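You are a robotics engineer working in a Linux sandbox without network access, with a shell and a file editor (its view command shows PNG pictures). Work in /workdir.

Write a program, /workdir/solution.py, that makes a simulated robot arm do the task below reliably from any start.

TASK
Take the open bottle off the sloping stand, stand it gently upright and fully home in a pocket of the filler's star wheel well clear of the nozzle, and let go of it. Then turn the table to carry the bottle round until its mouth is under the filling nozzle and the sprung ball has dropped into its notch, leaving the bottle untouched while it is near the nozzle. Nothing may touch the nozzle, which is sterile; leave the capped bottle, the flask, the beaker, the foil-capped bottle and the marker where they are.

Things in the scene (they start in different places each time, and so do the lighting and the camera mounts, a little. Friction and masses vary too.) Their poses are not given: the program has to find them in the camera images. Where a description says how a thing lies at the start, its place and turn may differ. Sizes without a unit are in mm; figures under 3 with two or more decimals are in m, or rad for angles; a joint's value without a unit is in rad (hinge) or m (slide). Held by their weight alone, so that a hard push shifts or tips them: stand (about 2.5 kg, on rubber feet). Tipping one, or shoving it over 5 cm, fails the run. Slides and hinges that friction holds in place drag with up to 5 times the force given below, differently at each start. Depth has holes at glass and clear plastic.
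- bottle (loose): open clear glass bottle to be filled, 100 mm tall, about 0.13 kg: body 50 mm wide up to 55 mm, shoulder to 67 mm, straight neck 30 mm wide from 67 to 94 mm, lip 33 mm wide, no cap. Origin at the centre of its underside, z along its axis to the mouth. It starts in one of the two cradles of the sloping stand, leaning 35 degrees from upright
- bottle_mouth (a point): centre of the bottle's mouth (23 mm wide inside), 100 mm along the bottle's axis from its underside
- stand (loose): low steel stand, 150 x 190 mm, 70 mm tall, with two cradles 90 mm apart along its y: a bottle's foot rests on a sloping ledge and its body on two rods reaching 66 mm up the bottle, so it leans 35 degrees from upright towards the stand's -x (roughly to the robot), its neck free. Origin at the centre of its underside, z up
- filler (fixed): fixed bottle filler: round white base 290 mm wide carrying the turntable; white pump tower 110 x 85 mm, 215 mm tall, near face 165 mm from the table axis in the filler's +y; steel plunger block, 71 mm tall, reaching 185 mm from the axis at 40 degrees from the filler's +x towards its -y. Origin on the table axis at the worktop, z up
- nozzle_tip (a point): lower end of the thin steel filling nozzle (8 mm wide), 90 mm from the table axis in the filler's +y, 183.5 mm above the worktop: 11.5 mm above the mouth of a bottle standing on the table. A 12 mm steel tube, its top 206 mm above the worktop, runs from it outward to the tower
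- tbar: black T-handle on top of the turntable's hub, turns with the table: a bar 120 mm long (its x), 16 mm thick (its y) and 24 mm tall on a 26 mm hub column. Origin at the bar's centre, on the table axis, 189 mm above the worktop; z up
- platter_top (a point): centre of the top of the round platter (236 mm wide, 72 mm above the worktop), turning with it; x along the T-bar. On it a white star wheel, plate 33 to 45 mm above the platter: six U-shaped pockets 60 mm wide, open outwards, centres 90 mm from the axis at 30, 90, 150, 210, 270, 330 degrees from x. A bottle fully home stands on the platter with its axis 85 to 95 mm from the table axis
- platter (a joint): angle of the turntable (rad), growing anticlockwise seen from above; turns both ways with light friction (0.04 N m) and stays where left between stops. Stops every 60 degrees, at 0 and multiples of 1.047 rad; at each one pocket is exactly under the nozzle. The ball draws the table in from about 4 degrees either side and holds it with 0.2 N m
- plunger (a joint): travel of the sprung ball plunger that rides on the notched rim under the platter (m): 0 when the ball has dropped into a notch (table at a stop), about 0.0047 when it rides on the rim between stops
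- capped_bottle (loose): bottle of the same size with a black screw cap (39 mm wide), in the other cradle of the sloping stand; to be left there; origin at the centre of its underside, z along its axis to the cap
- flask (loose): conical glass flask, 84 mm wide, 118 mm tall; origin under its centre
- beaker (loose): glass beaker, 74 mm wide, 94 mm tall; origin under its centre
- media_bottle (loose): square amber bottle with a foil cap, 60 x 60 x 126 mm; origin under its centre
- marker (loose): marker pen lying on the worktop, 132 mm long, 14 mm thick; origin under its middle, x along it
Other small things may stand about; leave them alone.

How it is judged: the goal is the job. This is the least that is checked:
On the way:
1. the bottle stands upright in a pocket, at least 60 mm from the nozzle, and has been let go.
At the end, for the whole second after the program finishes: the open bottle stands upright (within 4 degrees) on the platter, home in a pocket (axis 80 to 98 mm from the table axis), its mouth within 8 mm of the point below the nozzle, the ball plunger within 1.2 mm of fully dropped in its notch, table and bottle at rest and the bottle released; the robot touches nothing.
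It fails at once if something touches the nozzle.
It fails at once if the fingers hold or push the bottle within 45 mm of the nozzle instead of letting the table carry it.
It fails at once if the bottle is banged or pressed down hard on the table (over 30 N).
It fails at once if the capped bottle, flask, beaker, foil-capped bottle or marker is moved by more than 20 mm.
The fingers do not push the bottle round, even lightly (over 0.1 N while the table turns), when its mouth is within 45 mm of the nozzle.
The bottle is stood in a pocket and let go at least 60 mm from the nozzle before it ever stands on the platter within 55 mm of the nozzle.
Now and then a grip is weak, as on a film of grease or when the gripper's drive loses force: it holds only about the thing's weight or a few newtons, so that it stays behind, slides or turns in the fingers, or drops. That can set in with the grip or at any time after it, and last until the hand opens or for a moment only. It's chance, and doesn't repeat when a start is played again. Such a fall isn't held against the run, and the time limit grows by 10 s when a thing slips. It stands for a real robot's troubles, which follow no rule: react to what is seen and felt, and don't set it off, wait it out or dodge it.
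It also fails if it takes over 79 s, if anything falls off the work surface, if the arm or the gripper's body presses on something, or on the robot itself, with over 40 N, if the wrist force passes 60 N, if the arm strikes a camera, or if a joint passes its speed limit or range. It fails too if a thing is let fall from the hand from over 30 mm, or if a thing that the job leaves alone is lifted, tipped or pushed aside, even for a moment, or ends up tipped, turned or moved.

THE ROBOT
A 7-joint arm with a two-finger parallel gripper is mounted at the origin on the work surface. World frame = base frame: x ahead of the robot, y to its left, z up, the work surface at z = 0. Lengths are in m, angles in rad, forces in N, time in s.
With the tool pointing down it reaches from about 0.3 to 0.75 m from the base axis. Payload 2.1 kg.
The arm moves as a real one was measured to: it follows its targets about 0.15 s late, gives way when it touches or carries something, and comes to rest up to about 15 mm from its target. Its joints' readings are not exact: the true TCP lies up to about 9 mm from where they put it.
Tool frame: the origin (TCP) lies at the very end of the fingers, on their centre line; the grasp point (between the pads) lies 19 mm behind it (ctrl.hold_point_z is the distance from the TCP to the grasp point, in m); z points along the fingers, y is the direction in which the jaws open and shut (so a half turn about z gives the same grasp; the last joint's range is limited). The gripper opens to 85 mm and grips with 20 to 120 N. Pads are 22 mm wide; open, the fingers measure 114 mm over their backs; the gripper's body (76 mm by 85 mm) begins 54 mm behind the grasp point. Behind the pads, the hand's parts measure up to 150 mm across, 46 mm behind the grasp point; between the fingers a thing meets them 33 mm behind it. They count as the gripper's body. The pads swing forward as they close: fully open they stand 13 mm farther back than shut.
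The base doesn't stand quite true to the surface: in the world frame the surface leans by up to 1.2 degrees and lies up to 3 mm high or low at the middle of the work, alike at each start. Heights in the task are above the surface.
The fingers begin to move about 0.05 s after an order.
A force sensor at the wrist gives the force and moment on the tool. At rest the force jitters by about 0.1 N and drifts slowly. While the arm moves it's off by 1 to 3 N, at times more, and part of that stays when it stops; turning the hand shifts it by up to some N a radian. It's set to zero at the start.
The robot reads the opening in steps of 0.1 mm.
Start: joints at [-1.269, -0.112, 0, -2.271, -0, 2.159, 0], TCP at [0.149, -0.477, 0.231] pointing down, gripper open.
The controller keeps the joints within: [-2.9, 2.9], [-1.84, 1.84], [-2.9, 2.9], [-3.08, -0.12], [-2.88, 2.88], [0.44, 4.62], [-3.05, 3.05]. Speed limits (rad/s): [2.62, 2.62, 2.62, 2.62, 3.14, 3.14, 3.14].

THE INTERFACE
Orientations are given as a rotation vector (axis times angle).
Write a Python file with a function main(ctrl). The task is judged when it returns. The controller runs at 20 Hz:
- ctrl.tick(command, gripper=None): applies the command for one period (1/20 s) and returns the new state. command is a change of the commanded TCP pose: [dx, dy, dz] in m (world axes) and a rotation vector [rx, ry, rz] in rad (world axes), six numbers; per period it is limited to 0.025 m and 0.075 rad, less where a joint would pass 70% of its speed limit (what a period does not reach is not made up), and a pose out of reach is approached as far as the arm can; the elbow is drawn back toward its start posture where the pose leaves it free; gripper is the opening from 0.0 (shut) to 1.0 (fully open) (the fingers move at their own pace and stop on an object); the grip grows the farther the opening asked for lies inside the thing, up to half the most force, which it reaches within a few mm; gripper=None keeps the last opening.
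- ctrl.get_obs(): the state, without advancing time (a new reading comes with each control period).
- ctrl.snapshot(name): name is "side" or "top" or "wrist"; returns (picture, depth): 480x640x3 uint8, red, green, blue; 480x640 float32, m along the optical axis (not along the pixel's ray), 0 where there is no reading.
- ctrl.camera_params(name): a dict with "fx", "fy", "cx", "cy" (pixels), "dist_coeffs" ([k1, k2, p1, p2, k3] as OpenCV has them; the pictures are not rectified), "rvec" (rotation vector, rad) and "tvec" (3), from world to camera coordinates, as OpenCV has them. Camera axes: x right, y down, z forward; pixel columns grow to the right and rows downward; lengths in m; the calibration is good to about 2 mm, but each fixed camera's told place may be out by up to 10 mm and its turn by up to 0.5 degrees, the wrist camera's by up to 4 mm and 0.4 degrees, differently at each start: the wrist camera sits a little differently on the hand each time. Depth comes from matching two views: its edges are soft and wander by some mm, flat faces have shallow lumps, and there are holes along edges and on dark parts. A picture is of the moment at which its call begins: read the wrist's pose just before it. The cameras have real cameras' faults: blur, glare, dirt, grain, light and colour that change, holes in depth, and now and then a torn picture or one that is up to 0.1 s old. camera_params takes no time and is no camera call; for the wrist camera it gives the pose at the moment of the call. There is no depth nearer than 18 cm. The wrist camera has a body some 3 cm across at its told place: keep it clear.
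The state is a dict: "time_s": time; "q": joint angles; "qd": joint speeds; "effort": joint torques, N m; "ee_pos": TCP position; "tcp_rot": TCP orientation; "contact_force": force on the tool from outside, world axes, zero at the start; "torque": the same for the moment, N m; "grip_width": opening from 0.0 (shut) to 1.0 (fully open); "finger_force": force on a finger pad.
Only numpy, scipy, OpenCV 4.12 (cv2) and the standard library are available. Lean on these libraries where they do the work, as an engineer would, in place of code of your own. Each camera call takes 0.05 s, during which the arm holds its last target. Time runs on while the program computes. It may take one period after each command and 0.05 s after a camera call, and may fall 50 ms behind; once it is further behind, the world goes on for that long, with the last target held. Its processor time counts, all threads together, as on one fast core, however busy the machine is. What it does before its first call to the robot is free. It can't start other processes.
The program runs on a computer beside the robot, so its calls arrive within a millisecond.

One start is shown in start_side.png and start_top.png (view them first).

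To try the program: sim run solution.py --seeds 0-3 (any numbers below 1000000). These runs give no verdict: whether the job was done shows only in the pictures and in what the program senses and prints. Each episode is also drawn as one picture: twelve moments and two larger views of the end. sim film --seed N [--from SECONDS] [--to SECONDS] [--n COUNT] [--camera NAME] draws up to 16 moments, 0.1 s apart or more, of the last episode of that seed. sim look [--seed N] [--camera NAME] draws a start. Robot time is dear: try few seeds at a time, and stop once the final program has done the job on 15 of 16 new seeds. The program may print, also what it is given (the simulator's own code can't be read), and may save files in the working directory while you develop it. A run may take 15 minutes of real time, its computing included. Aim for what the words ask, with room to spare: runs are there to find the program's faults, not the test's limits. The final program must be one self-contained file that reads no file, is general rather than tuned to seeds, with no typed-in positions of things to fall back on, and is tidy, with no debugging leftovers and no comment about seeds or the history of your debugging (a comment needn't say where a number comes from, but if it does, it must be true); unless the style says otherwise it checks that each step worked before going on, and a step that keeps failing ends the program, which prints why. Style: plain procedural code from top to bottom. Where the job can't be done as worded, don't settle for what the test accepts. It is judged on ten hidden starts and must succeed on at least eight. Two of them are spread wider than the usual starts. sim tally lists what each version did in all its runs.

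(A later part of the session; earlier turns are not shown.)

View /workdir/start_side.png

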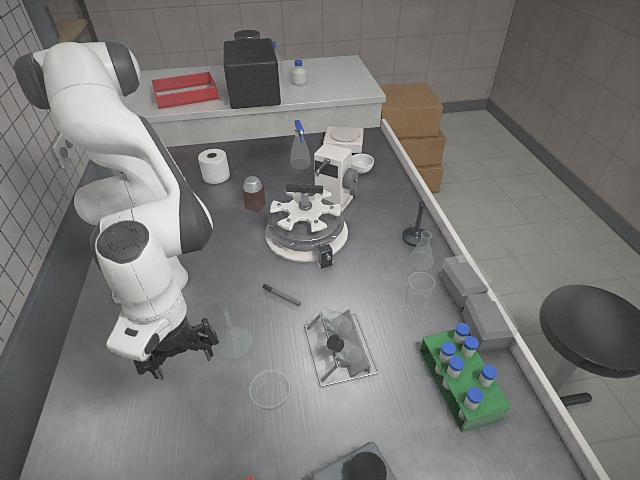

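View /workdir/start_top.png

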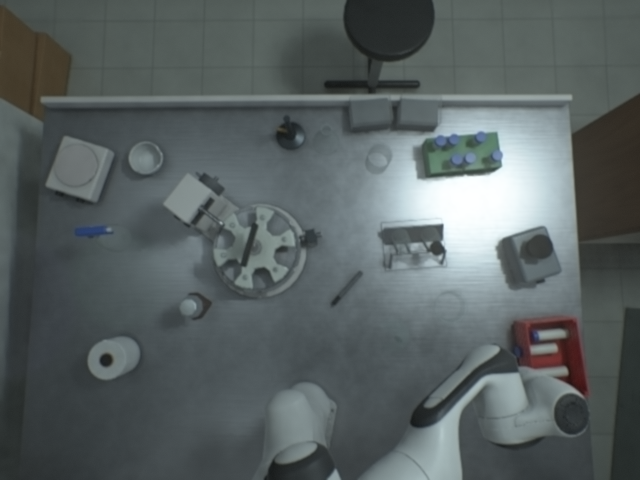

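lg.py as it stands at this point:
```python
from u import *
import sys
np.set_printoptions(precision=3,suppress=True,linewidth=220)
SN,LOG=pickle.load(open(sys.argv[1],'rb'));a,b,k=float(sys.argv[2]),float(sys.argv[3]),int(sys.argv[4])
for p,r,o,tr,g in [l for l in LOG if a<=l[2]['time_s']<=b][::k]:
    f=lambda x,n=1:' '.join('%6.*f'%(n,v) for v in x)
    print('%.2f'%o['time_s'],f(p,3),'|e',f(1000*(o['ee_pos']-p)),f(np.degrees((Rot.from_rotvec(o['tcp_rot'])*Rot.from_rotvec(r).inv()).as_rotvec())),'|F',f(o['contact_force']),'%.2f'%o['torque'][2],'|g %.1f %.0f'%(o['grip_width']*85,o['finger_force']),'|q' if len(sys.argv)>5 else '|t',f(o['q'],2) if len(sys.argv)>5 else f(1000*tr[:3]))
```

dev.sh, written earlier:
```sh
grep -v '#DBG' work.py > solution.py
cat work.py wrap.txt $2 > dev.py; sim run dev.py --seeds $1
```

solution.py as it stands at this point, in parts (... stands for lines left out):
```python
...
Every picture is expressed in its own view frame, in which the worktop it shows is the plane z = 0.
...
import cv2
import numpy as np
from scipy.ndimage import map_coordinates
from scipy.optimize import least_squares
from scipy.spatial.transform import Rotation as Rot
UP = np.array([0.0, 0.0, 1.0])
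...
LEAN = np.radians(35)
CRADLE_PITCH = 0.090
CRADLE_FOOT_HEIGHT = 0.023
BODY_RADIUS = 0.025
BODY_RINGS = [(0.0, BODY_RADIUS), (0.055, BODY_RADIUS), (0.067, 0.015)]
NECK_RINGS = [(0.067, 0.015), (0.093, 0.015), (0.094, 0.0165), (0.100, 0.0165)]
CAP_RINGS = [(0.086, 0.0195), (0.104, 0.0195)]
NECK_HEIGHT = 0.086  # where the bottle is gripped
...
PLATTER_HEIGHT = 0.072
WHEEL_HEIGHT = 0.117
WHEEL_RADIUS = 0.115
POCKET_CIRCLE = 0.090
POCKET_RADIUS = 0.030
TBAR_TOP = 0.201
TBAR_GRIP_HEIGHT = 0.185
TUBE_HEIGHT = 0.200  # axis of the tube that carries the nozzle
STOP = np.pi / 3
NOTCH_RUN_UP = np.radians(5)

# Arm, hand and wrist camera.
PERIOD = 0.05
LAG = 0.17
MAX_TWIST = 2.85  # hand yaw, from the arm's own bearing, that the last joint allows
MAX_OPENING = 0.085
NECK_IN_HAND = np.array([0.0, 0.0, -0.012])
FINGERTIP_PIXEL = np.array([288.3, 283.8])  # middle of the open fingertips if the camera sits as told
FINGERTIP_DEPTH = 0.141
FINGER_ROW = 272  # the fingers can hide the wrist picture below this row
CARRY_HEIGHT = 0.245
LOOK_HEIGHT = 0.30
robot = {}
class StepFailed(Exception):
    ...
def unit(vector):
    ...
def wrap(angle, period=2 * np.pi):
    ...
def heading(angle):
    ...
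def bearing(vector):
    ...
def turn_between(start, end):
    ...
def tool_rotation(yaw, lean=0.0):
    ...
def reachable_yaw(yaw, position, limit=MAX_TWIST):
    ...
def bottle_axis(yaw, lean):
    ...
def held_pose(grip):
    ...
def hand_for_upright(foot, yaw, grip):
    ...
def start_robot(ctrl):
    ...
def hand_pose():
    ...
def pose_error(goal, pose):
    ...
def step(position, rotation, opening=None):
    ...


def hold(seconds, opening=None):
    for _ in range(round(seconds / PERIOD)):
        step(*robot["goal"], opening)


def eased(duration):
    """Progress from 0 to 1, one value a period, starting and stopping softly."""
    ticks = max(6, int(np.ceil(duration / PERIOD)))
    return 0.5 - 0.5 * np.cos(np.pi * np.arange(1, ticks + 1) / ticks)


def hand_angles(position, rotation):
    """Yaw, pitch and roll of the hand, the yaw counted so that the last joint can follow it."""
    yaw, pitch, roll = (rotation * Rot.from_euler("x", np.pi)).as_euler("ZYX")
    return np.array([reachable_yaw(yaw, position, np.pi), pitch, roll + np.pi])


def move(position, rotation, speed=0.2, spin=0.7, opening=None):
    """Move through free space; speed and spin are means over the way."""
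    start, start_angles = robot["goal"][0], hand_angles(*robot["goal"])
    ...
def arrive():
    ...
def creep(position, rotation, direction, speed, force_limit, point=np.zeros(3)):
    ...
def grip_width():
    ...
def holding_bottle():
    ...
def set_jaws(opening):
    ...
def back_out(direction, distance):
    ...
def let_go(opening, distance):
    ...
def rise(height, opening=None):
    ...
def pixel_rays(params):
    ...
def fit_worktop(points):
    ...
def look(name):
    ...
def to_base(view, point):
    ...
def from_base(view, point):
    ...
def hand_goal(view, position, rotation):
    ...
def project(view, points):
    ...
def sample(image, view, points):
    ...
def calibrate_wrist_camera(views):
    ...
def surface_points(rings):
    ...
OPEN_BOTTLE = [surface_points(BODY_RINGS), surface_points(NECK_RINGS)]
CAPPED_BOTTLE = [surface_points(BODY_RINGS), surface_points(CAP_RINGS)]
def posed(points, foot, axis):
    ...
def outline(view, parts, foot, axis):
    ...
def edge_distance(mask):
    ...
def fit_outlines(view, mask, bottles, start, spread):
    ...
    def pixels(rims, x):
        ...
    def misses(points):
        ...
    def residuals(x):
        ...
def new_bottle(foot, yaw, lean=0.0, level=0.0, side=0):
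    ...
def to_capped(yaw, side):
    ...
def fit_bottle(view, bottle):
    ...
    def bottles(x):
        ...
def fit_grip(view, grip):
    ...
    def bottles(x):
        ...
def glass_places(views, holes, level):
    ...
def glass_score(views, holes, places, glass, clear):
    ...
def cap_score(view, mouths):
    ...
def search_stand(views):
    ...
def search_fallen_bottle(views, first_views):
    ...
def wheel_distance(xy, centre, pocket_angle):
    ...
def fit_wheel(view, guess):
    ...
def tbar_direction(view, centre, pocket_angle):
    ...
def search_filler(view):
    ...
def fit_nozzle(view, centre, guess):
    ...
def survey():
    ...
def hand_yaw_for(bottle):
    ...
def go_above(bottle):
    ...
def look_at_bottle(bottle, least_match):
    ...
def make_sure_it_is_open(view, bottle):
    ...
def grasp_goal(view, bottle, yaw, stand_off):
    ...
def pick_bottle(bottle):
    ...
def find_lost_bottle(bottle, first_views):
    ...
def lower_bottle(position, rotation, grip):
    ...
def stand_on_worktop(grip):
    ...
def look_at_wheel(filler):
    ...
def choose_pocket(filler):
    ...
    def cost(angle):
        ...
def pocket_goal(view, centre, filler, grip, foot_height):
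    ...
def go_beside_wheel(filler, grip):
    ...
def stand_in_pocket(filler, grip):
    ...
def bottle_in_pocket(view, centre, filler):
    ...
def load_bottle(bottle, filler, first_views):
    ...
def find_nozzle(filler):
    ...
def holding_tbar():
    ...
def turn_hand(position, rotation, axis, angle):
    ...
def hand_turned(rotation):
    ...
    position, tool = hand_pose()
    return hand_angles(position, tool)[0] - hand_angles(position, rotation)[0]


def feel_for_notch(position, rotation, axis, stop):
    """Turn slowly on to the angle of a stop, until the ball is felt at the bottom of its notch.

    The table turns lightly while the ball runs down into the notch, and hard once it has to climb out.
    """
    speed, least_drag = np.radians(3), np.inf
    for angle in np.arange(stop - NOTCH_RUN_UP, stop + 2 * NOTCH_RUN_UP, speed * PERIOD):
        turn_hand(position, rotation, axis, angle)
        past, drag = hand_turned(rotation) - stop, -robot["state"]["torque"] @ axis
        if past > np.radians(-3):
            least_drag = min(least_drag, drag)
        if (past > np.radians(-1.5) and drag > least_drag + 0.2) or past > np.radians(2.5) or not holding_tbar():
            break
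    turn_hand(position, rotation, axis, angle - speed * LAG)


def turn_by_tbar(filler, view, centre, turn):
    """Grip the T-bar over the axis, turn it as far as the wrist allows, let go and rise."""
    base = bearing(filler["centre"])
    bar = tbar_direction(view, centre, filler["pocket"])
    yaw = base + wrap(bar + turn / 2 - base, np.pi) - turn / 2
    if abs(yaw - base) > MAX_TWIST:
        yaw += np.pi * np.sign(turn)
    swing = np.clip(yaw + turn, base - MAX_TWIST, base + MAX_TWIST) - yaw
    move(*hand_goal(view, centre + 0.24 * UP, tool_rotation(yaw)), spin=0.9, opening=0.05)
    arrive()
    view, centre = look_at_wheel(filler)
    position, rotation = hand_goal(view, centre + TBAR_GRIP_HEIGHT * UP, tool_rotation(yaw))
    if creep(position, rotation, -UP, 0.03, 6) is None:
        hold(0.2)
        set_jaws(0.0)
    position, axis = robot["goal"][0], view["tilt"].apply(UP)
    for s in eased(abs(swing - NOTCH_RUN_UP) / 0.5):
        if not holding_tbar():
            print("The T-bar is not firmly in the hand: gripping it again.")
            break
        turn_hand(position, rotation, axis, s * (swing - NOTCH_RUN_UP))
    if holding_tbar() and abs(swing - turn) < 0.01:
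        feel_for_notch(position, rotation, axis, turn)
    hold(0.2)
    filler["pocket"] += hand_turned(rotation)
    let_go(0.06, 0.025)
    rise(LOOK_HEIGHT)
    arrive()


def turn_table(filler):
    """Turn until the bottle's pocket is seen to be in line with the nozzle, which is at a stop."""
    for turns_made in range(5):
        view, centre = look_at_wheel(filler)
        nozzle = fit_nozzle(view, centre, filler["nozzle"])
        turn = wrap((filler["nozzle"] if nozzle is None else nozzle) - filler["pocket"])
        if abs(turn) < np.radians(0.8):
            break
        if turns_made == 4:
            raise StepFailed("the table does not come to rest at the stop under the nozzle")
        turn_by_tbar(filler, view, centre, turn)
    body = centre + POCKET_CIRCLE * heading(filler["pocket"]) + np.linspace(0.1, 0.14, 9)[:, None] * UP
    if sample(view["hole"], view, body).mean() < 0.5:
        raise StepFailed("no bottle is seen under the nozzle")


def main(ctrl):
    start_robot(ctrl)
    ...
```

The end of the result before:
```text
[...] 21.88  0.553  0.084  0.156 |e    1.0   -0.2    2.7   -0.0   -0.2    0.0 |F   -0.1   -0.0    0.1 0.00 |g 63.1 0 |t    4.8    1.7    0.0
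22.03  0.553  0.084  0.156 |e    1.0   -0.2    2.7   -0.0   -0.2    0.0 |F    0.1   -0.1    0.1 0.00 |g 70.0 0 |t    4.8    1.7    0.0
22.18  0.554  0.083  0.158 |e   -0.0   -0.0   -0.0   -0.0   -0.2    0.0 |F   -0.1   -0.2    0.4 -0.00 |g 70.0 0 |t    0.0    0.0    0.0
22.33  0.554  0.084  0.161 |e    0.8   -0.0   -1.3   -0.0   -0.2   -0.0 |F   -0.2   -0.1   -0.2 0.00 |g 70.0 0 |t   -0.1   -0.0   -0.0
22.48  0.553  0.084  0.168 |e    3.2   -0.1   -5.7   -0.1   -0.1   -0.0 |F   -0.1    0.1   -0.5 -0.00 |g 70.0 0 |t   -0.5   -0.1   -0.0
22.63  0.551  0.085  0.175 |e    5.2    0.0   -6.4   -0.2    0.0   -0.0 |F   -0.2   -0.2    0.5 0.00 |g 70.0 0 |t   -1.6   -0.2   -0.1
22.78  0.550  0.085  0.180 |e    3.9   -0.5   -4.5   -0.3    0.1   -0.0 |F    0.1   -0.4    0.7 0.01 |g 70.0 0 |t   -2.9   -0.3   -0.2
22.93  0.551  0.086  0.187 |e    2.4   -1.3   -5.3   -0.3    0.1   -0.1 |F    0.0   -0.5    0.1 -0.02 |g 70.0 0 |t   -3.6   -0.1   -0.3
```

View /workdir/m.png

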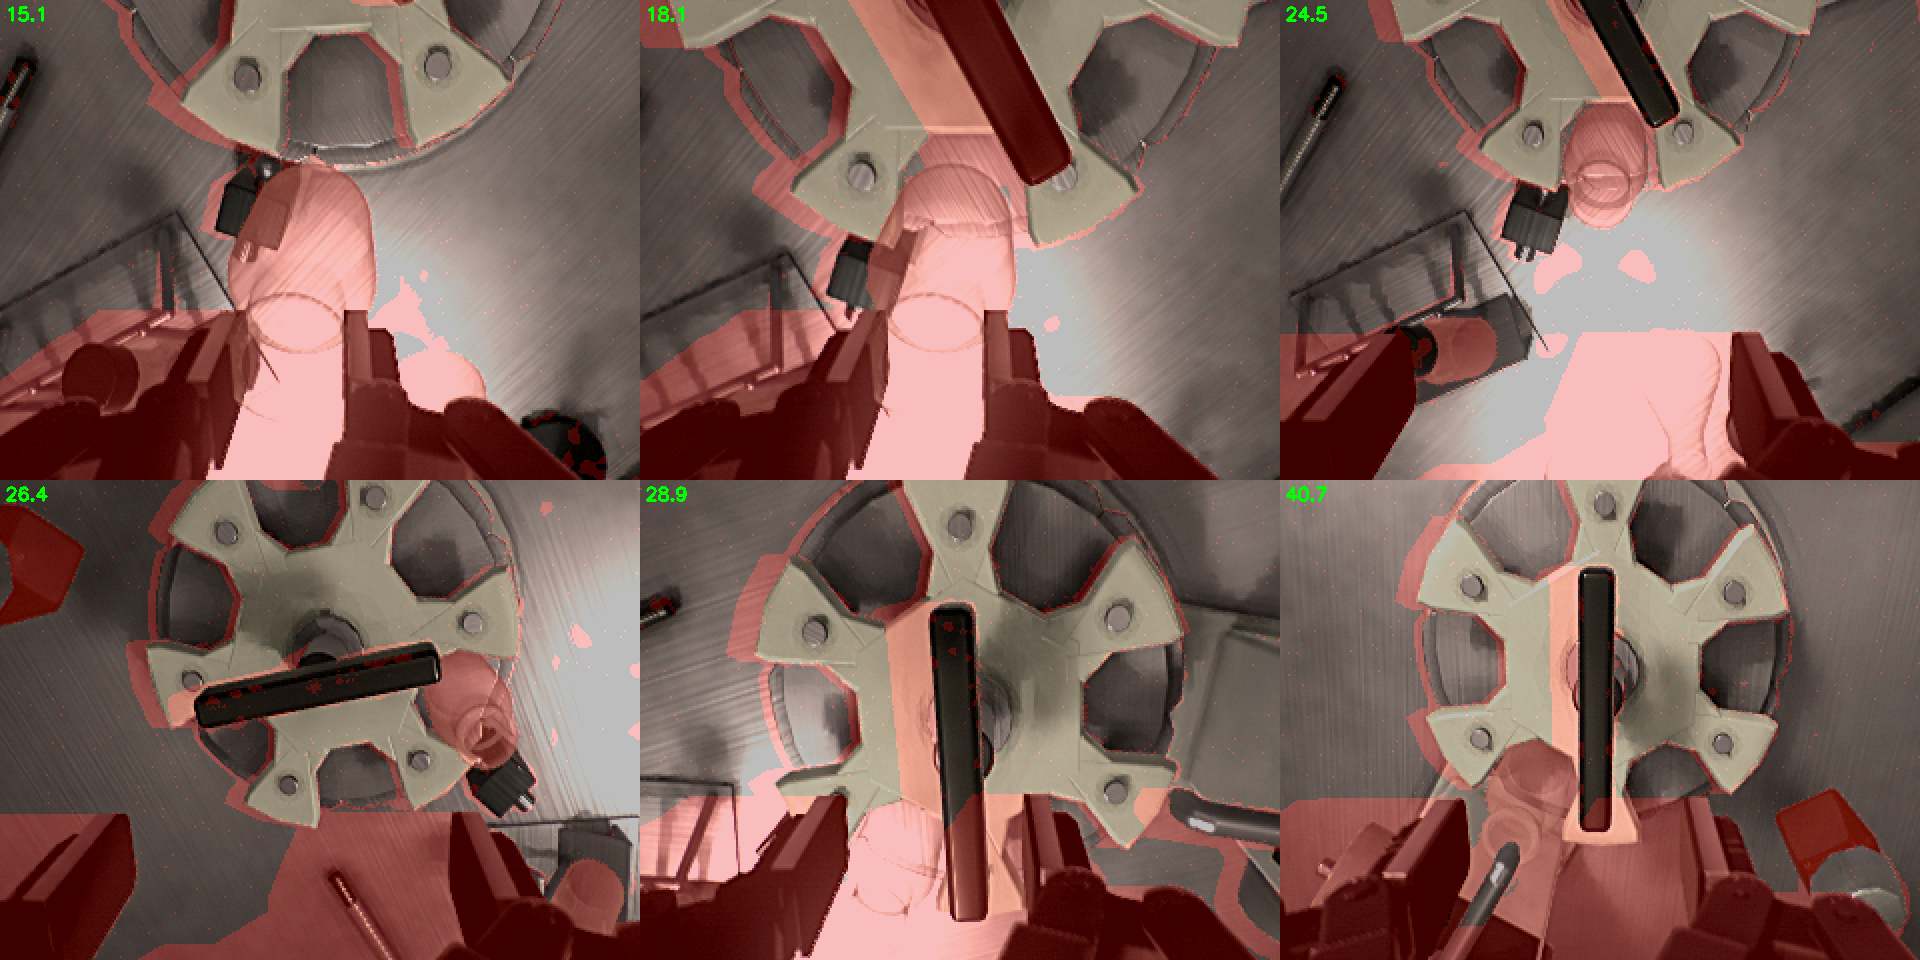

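```bash
cd /workdir; python3 - <<'E'
s=open('work.py').read()
def rep(a,b,new):
    global s
    i=s.index(a);j=s.index(b,i);s=s[:i]+new+s[j:]
rep('def eased','def hand_angles','''def eased(duration):
    """Progress from 0 to 1, one value a period, soft at both ends and slower while a joint is fast."""
    phase = 0.0
    while phase < 1:
        load = max(abs(robot["state"]["qd"]) / JOINT_SPEED_LIMITS)
        phase = min(1.0, phase + PERIOD / max(duration, 0.3) * np.clip((0.6 - load) / 0.25, 0.15, 1))
        yield 0.5 - 0.5 * np.cos(np.pi * phase)


''')
s=s.replace("LAG = 0.17\n","LAG = 0.17\nJOINT_SPEED_LIMITS = np.array([2.62, 2.62, 2.62, 2.62, 3.14, 3.14, 3.14])\n")
s=s.replace('''    speed, least_drag = np.radians(3), np.inf
''','''    speed, least_drag = np.radians(3), np.inf
''').replace('''        if (past > np.radians(-1.5) and drag > least_drag + 0.2) or past > np.radians(2.5) or not holding_tbar():
            break''','''        felt = past > np.radians(-1.5) and drag > least_drag + 0.2
        if felt or past > np.radians(2) or not holding_tbar():
            break''').replace('''angle - speed * LAG)
''','''angle - speed * LAG)
    return felt
''').replace('''once it has to climb out.
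''','''once it has to climb out.
    Returns whether that change was felt.
''')
s=s.replace('''    if holding_tbar() and abs(swing - turn) < 0.01:
        feel_for_notch(position, rotation, axis, turn)
''','''    felt = holding_tbar() and abs(swing - turn) < 0.01 and feel_for_notch(position, rotation, axis, turn)
''').replace('''    rise(LOOK_HEIGHT)
    arrive()


def turn_table''','''    rise(LOOK_HEIGHT)
    arrive()
    return felt


def turn_table''').replace('''wrist allows, let go and rise."""''','''wrist allows, let go and rise.

    Returns whether the ball was felt to drop into its notch at the end of the turn.
    """''')
rep('def turn_table','    bottle_in_pocket(view, centre, filler) #DBG','''def turn_table(filler):
    """Turn until the bottle's pocket is seen in line with the nozzle and the ball is in its notch."""
    felt = False
    for turns_made in range(5):
        view, centre = look_at_wheel(filler)
        turn = wrap(filler["nozzle"] - filler["pocket"])
        print("remaining", np.degrees(turn), felt) #DBG
        if abs(turn) < np.radians(1.0 if felt else 0.3):
            break
        if turns_made == 4:
            raise StepFailed("the table does not come to rest at the stop under the nozzle")
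        felt = turn_by_tbar(filler, view, centre, turn)
''')
open('work.py','w').write(s)
E
cat > dry.txt <<'E'
def _main(ctrl):
    start_robot(ctrl)
    def rep(tag):
        e=pose_error(robot["goal"],hand_pose());print(tag,np.linalg.norm(e[:3]),np.linalg.norm(e[3:]),robot["state"]["q"].round(2))
    for r,rel in ((.47,.15),(.47,.5),(.47,-.3),(.52,.1),(.52,.9),(.58,.2)):
        yaw=-.27+rel;foot=r*heading(-.27)+.023*UP;ax=bottle_axis(yaw,LEAN);print('---',r,rel)
        go_above(new_bottle(foot,yaw,LEAN,.023,1));R=tool_rotation(yaw,LEAN)
        move(foot+.144*ax,R,speed=.12,spin=.4);hold(.4);rep('pre');arrive()
        creep(foot+.074*ax,R,-ax,.03,6);hold(.2);print('at',pose_error((foot+.074*ax,R),hand_pose()),robot["state"]["q"].round(2))
        back_out(UP,.04)
        move(np.r_[(foot+.074*ax)[:2],CARRY_HEIGHT],tool_rotation(yaw),speed=.12,spin=.4);hold(.3);rep('up')
E
bash dev.sh 2 dry.txt
```

```text
seed 2: stopped at 26.62 s: the arm or the gripper's body pressed on something with over 40 N (26.62 s)
  peaks (forces smoothed over 0.04 s; joint_speed as a share of its limit): {'wrist_N': 2.69, 'joint_speed': 0.68}
  printed:
      0.0 --- 0.47 0.15
      4.8 pre 0.0061 0.0393 [ 0.2  -0.47 -0.29 -3.07  1.11  3.28 -1.12]
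      8.5 at [ 0.0003  0.0021  0.0007  0.0139 -0.007   0.0009] [ 1.38 -0.51 -1.61 -3.    0.65  3.77 -0.95]
     12.1 up 0.0047 0.0572 [-0.67 -0.4   0.36 -2.51  0.17  2.18 -0.33]
     12.1 --- 0.47 0.5
     15.0 pre 0.0044 0.0161 [ 0.15 -0.51 -0.66 -3.01  0.82  3.   -1.54]
     18.6 at [-0.0009 -0.0015  0.     -0.0051  0.0077 -0.0077] [ 1.06 -0.64 -1.48 -2.9   0.84  3.43 -1.66]
     21.7 up 0.0032 0.0175 [-0.3  -0.33 -0.01 -2.46  0.01  2.12 -0.56]
     21.7 --- 0.47 -0.3
     25.4 pre 0.0074 0.0779 [-0.57 -0.53  0.36 -3.07 -0.82  3.06  1.16]
    data/r_22121809.pkl
seed 2 drawn, picture: /workdir/pics/film_24_2.png
1 run
```

```bash
cd /workdir; python3 lg.py data/r_22121809.pkl 23 27 5 q; python3 lg.py data/r_22121809.pkl 3 12 8 q
```

View /workdir/pics/film_24_2.png

```text
23.00  0.411 -0.099  0.245 |e    4.0   -1.2   -0.7   -1.4    1.7    1.9 |F   -0.4    0.3    0.2 0.01 |g 85.0 0 |q  -0.35  -0.33   0.12  -2.45   0.01   2.10   0.30
23.25  0.411 -0.099  0.245 |e    3.9   -1.2   -0.8   -1.4    1.7    1.0 |F    0.1    0.5    0.2 -0.01 |g 85.0 0 |q  -0.35  -0.33   0.12  -2.45   0.01   2.10   0.31
23.50  0.411 -0.098  0.243 |e    4.4   -1.6    1.5   -0.9    2.4    0.8 |F    0.1    0.4    0.7 -0.01 |g 85.0 0 |q  -0.35  -0.33   0.12  -2.46   0.01   2.10   0.32
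23.75  0.407 -0.096  0.228 |e    0.9   -1.1    7.0    1.4    6.2    0.4 |F    1.2    0.8    0.9 -0.02 |g 85.0 0 |q  -0.34  -0.35   0.12  -2.50   0.01   2.13   0.33
24.00  0.401 -0.092  0.205 |e    1.4   -0.5    7.0    2.4    8.1    0.2 |F   -0.0   -0.4    0.1 -0.01 |g 85.0 0 |q  -0.33  -0.41   0.14  -2.64  -0.02   2.30   0.38
24.25  0.394 -0.087  0.179 |e    0.3    2.1    5.4    2.4    8.4    0.2 |F    0.0    0.2    0.0 -0.00 |g 85.0 0 |q  -0.33  -0.48   0.18  -2.83  -0.09   2.56   0.48
24.50  0.388 -0.083  0.156 |e   -2.1    5.1    3.0    1.8    7.3    0.2 |F   -0.3    0.2    0.5 -0.01 |g 85.0 0 |q  -0.39  -0.52   0.29  -3.00  -0.20   2.83   0.63
24.75  0.385 -0.081  0.145 |e   -4.6    0.7    3.3   -0.4    5.6   -0.2 |F   -0.8    1.0   -0.4 -0.01 |g 85.0 0 |q  -0.49  -0.53   0.34  -3.07  -0.55   2.99   0.93
25.00  0.383 -0.081  0.141 |e   -3.4   -1.7    7.1   -0.9    4.9   -0.4 |F   -0.2    1.4    0.4 -0.01 |g 85.0 0 |q  -0.54  -0.53   0.35  -3.07  -0.76   3.03   1.10
25.25  0.383 -0.081  0.141 |e   -3.8   -2.9    5.7   -1.2    4.3   -0.6 |F   -0.2    0.7    0.0 -0.01 |g 85.0 0 |q  -0.57  -0.53   0.36  -3.07  -0.82   3.06   1.16
25.50  0.383 -0.081  0.141 |e   -3.7   -2.8    5.8   -1.2    4.3   -0.5 |F   -0.2    0.7    0.2 -0.01 |g 85.0 0 |q  -0.57  -0.53   0.36  -3.07  -0.82   3.06   1.16
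25.75  0.383 -0.081  0.141 |e   -3.7   -2.8    5.8   -1.2    4.3   -0.5 |F   -0.3    0.7    0.3 -0.01 |g 85.0 0 |q  -0.57  -0.53   0.36  -3.07  -0.82   3.06   1.16
26.00  0.383 -0.081  0.141 |e   -3.7   -2.8    5.8   -1.2    4.3   -0.5 |F   -0.1    0.8    0.2 -0.01 |g 85.0 0 |q  -0.57  -0.53   0.36  -3.07  -0.82   3.06   1.16
26.25  0.385 -0.081  0.137 |e   -2.3    2.5    8.6   -1.0    2.4   -0.1 |F   -0.6    1.0    0.5 0.01 |g 85.0 0 |q  -0.64  -0.53   0.42  -3.07  -0.92   3.12   1.26
26.50  0.386 -0.083  0.131 |e    7.6   -2.6   15.7   -0.4   -0.2    0.3 |F   -0.4    0.5    0.5 -0.05 |g 85.0 0 |q  -0.90  -0.52   0.61  -3.04  -1.04   3.27   1.37
3.00  0.400 -0.119  0.232 |e    2.3    0.5    7.3    1.0    3.1   -1.0 |F    0.5    0.7    1.1 -0.00 |g 85.0 0 |q  -0.53  -0.39   0.22  -2.52   0.12   2.16  -0.25
3.40  0.388 -0.118  0.194 |e    4.2   -3.2    4.0    1.1    6.9   -0.6 |F    0.1    0.8    0.6 0.00 |g 85.0 0 |q  -0.46  -0.46   0.15  -2.75   0.16   2.46  -0.30
3.80  0.376 -0.116  0.158 |e   -1.1   -0.7    1.7    1.1    5.1   -0.6 |F   -0.9    1.3    0.2 -0.01 |g 85.0 0 |q  -0.30  -0.53   0.04  -3.04   0.37   2.92  -0.48
4.20  0.372 -0.116  0.144 |e    4.3    1.4   13.1    1.7    3.1   -0.1 |F   -0.5    1.1    0.9 -0.01 |g 85.0 0 |q  -0.17  -0.50   0.04  -3.07   0.92   3.08  -0.91
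4.60  0.371 -0.115  0.141 |e    2.5    2.6    4.8    1.4    1.8    0.1 |F   -0.4    1.0    0.4 -0.00 |g 85.0 0 |q   0.19  -0.47  -0.28  -3.07   1.11   3.27  -1.12
5.00  0.371 -0.115  0.141 |e    2.6    2.8    4.7    1.4    1.8    0.1 |F   -0.3    1.0    0.5 -0.01 |g 85.0 0 |q   0.20  -0.47  -0.29  -3.07   1.11   3.28  -1.12
5.40  0.371 -0.115  0.141 |e    2.6    2.8    4.7    1.4    1.8    0.1 |F   -0.3    0.9    0.5 0.00 |g 85.0 0 |q   0.20  -0.47  -0.29  -3.07   1.11   3.28  -1.12
5.80  0.374 -0.113  0.137 |e   -3.4   -6.9    1.6   -0.5    1.1   -0.4 |F   -0.4    0.4    0.1 -0.04 |g 85.0 0 |q   0.50  -0.49  -0.59  -3.07   1.14   3.45  -1.20
6.20  0.379 -0.117  0.131 |e   -5.1    0.1    1.6    0.1    0.3   -0.2 |F   -0.3    0.9    0.0 -0.02 |g 85.0 0 |q   0.73  -0.54  -0.84  -3.07   1.09   3.56  -1.21
6.60  0.385 -0.118  0.121 |e   -3.2    2.6    5.6   -0.1   -0.3    1.4 |F   -0.7    0.6    0.2 -0.01 |g 85.0 0 |q   0.84  -0.55  -0.99  -3.07   0.98   3.61  -1.18
7.00  0.391 -0.119  0.111 |e   -3.9    3.3    6.9    0.7   -0.5    0.3 |F   -0.2    0.9    0.5 -0.01 |g 85.0 0 |q   0.95  -0.55  -1.13  -3.06   0.88   3.65  -1.10
7.40  0.398 -0.119  0.102 |e   -4.6    1.6    6.2    0.2    0.0   -0.1 |F   -0.6    1.0    0.3 -0.01 |g 85.0 0 |q   1.07  -0.52  -1.26  -3.05   0.81   3.69  -1.04
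7.80  0.405 -0.119  0.092 |e   -4.7   -0.2    5.8   -0.4    0.3   -0.1 |F   -0.7    1.0    0.5 -0.01 |g 85.0 0 |q   1.20  -0.50  -1.41  -3.03   0.73   3.72  -0.99
8.20  0.412 -0.120  0.082 |e   -5.0   -1.9    5.9   -0.7    0.4   -0.0 |F   -0.4    0.9    0.6 -0.01 |g 85.0 0 |q   1.32  -0.50  -1.55  -3.01   0.67   3.76  -0.96
8.60  0.411 -0.122  0.083 |e    0.2   -0.1   -0.0   -0.7    0.3   -0.1 |F   -0.6    1.0   -0.6 0.01 |g 85.0 0 |q   1.38  -0.51  -1.61  -2.99   0.64   3.77  -0.95
9.00  0.408 -0.122  0.091 |e    7.1   -1.9    6.7    0.5   -0.5   -0.8 |F   -0.6    0.7    0.6 -0.01 |g 85.0 0 |q   1.26  -0.50  -1.48  -2.99   0.68   3.72  -0.95
9.40  0.410 -0.123  0.106 |e    0.8    2.2    2.8    0.3   -0.1   -0.3 |F   -0.3    1.3    0.5 0.00 |g 85.0 0 |q   1.13  -0.47  -1.32  -3.00   0.76   3.66  -0.98
9.80  0.411 -0.122  0.119 |e   -2.6   -0.2    4.6   -0.4   -0.3    0.1 |F   -0.3    0.6   -0.1 -0.03 |g 85.0 0 |q   0.94  -0.44  -1.09  -3.00   0.89   3.57  -1.06
10.20  0.411 -0.122  0.133 |e    0.6   -2.9   15.5   -0.6   -3.1    0.3 |F   -0.9    0.4    0.9 -0.01 |g 85.0 0 |q   0.44  -0.35  -0.52  -2.92   1.26   3.33  -1.31
10.60  0.411 -0.122  0.148 |e    6.3   -3.9   -1.1   -1.8   -3.3    1.4 |F    0.2    0.9    0.3 -0.01 |g 85.0 0 |q  -0.13  -0.29   0.02  -2.92   1.02   3.15  -1.04
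11.00  0.411 -0.121  0.181 |e    9.6   -0.8  -15.2   -1.2   -6.0    2.0 |F   -0.1    1.1   -0.7 0.01 |g 85.0 0 |q  -0.53  -0.39   0.33  -2.88   0.62   2.87  -0.69
11.40  0.411 -0.121  0.224 |e    3.3   -0.9   -7.8   -1.4   -6.5    2.0 |F   -0.3    0.4    0.3 -0.01 |g 85.0 0 |q  -0.68  -0.48   0.39  -2.70   0.33   2.44  -0.46
11.80  0.411 -0.120  0.245 |e    2.2   -1.2    1.3   -1.5   -3.8    1.9 |F   -0.1    1.3    0.8 -0.00 |g 85.0 0 |q  -0.69  -0.43   0.39  -2.53   0.19   2.19  -0.35
```

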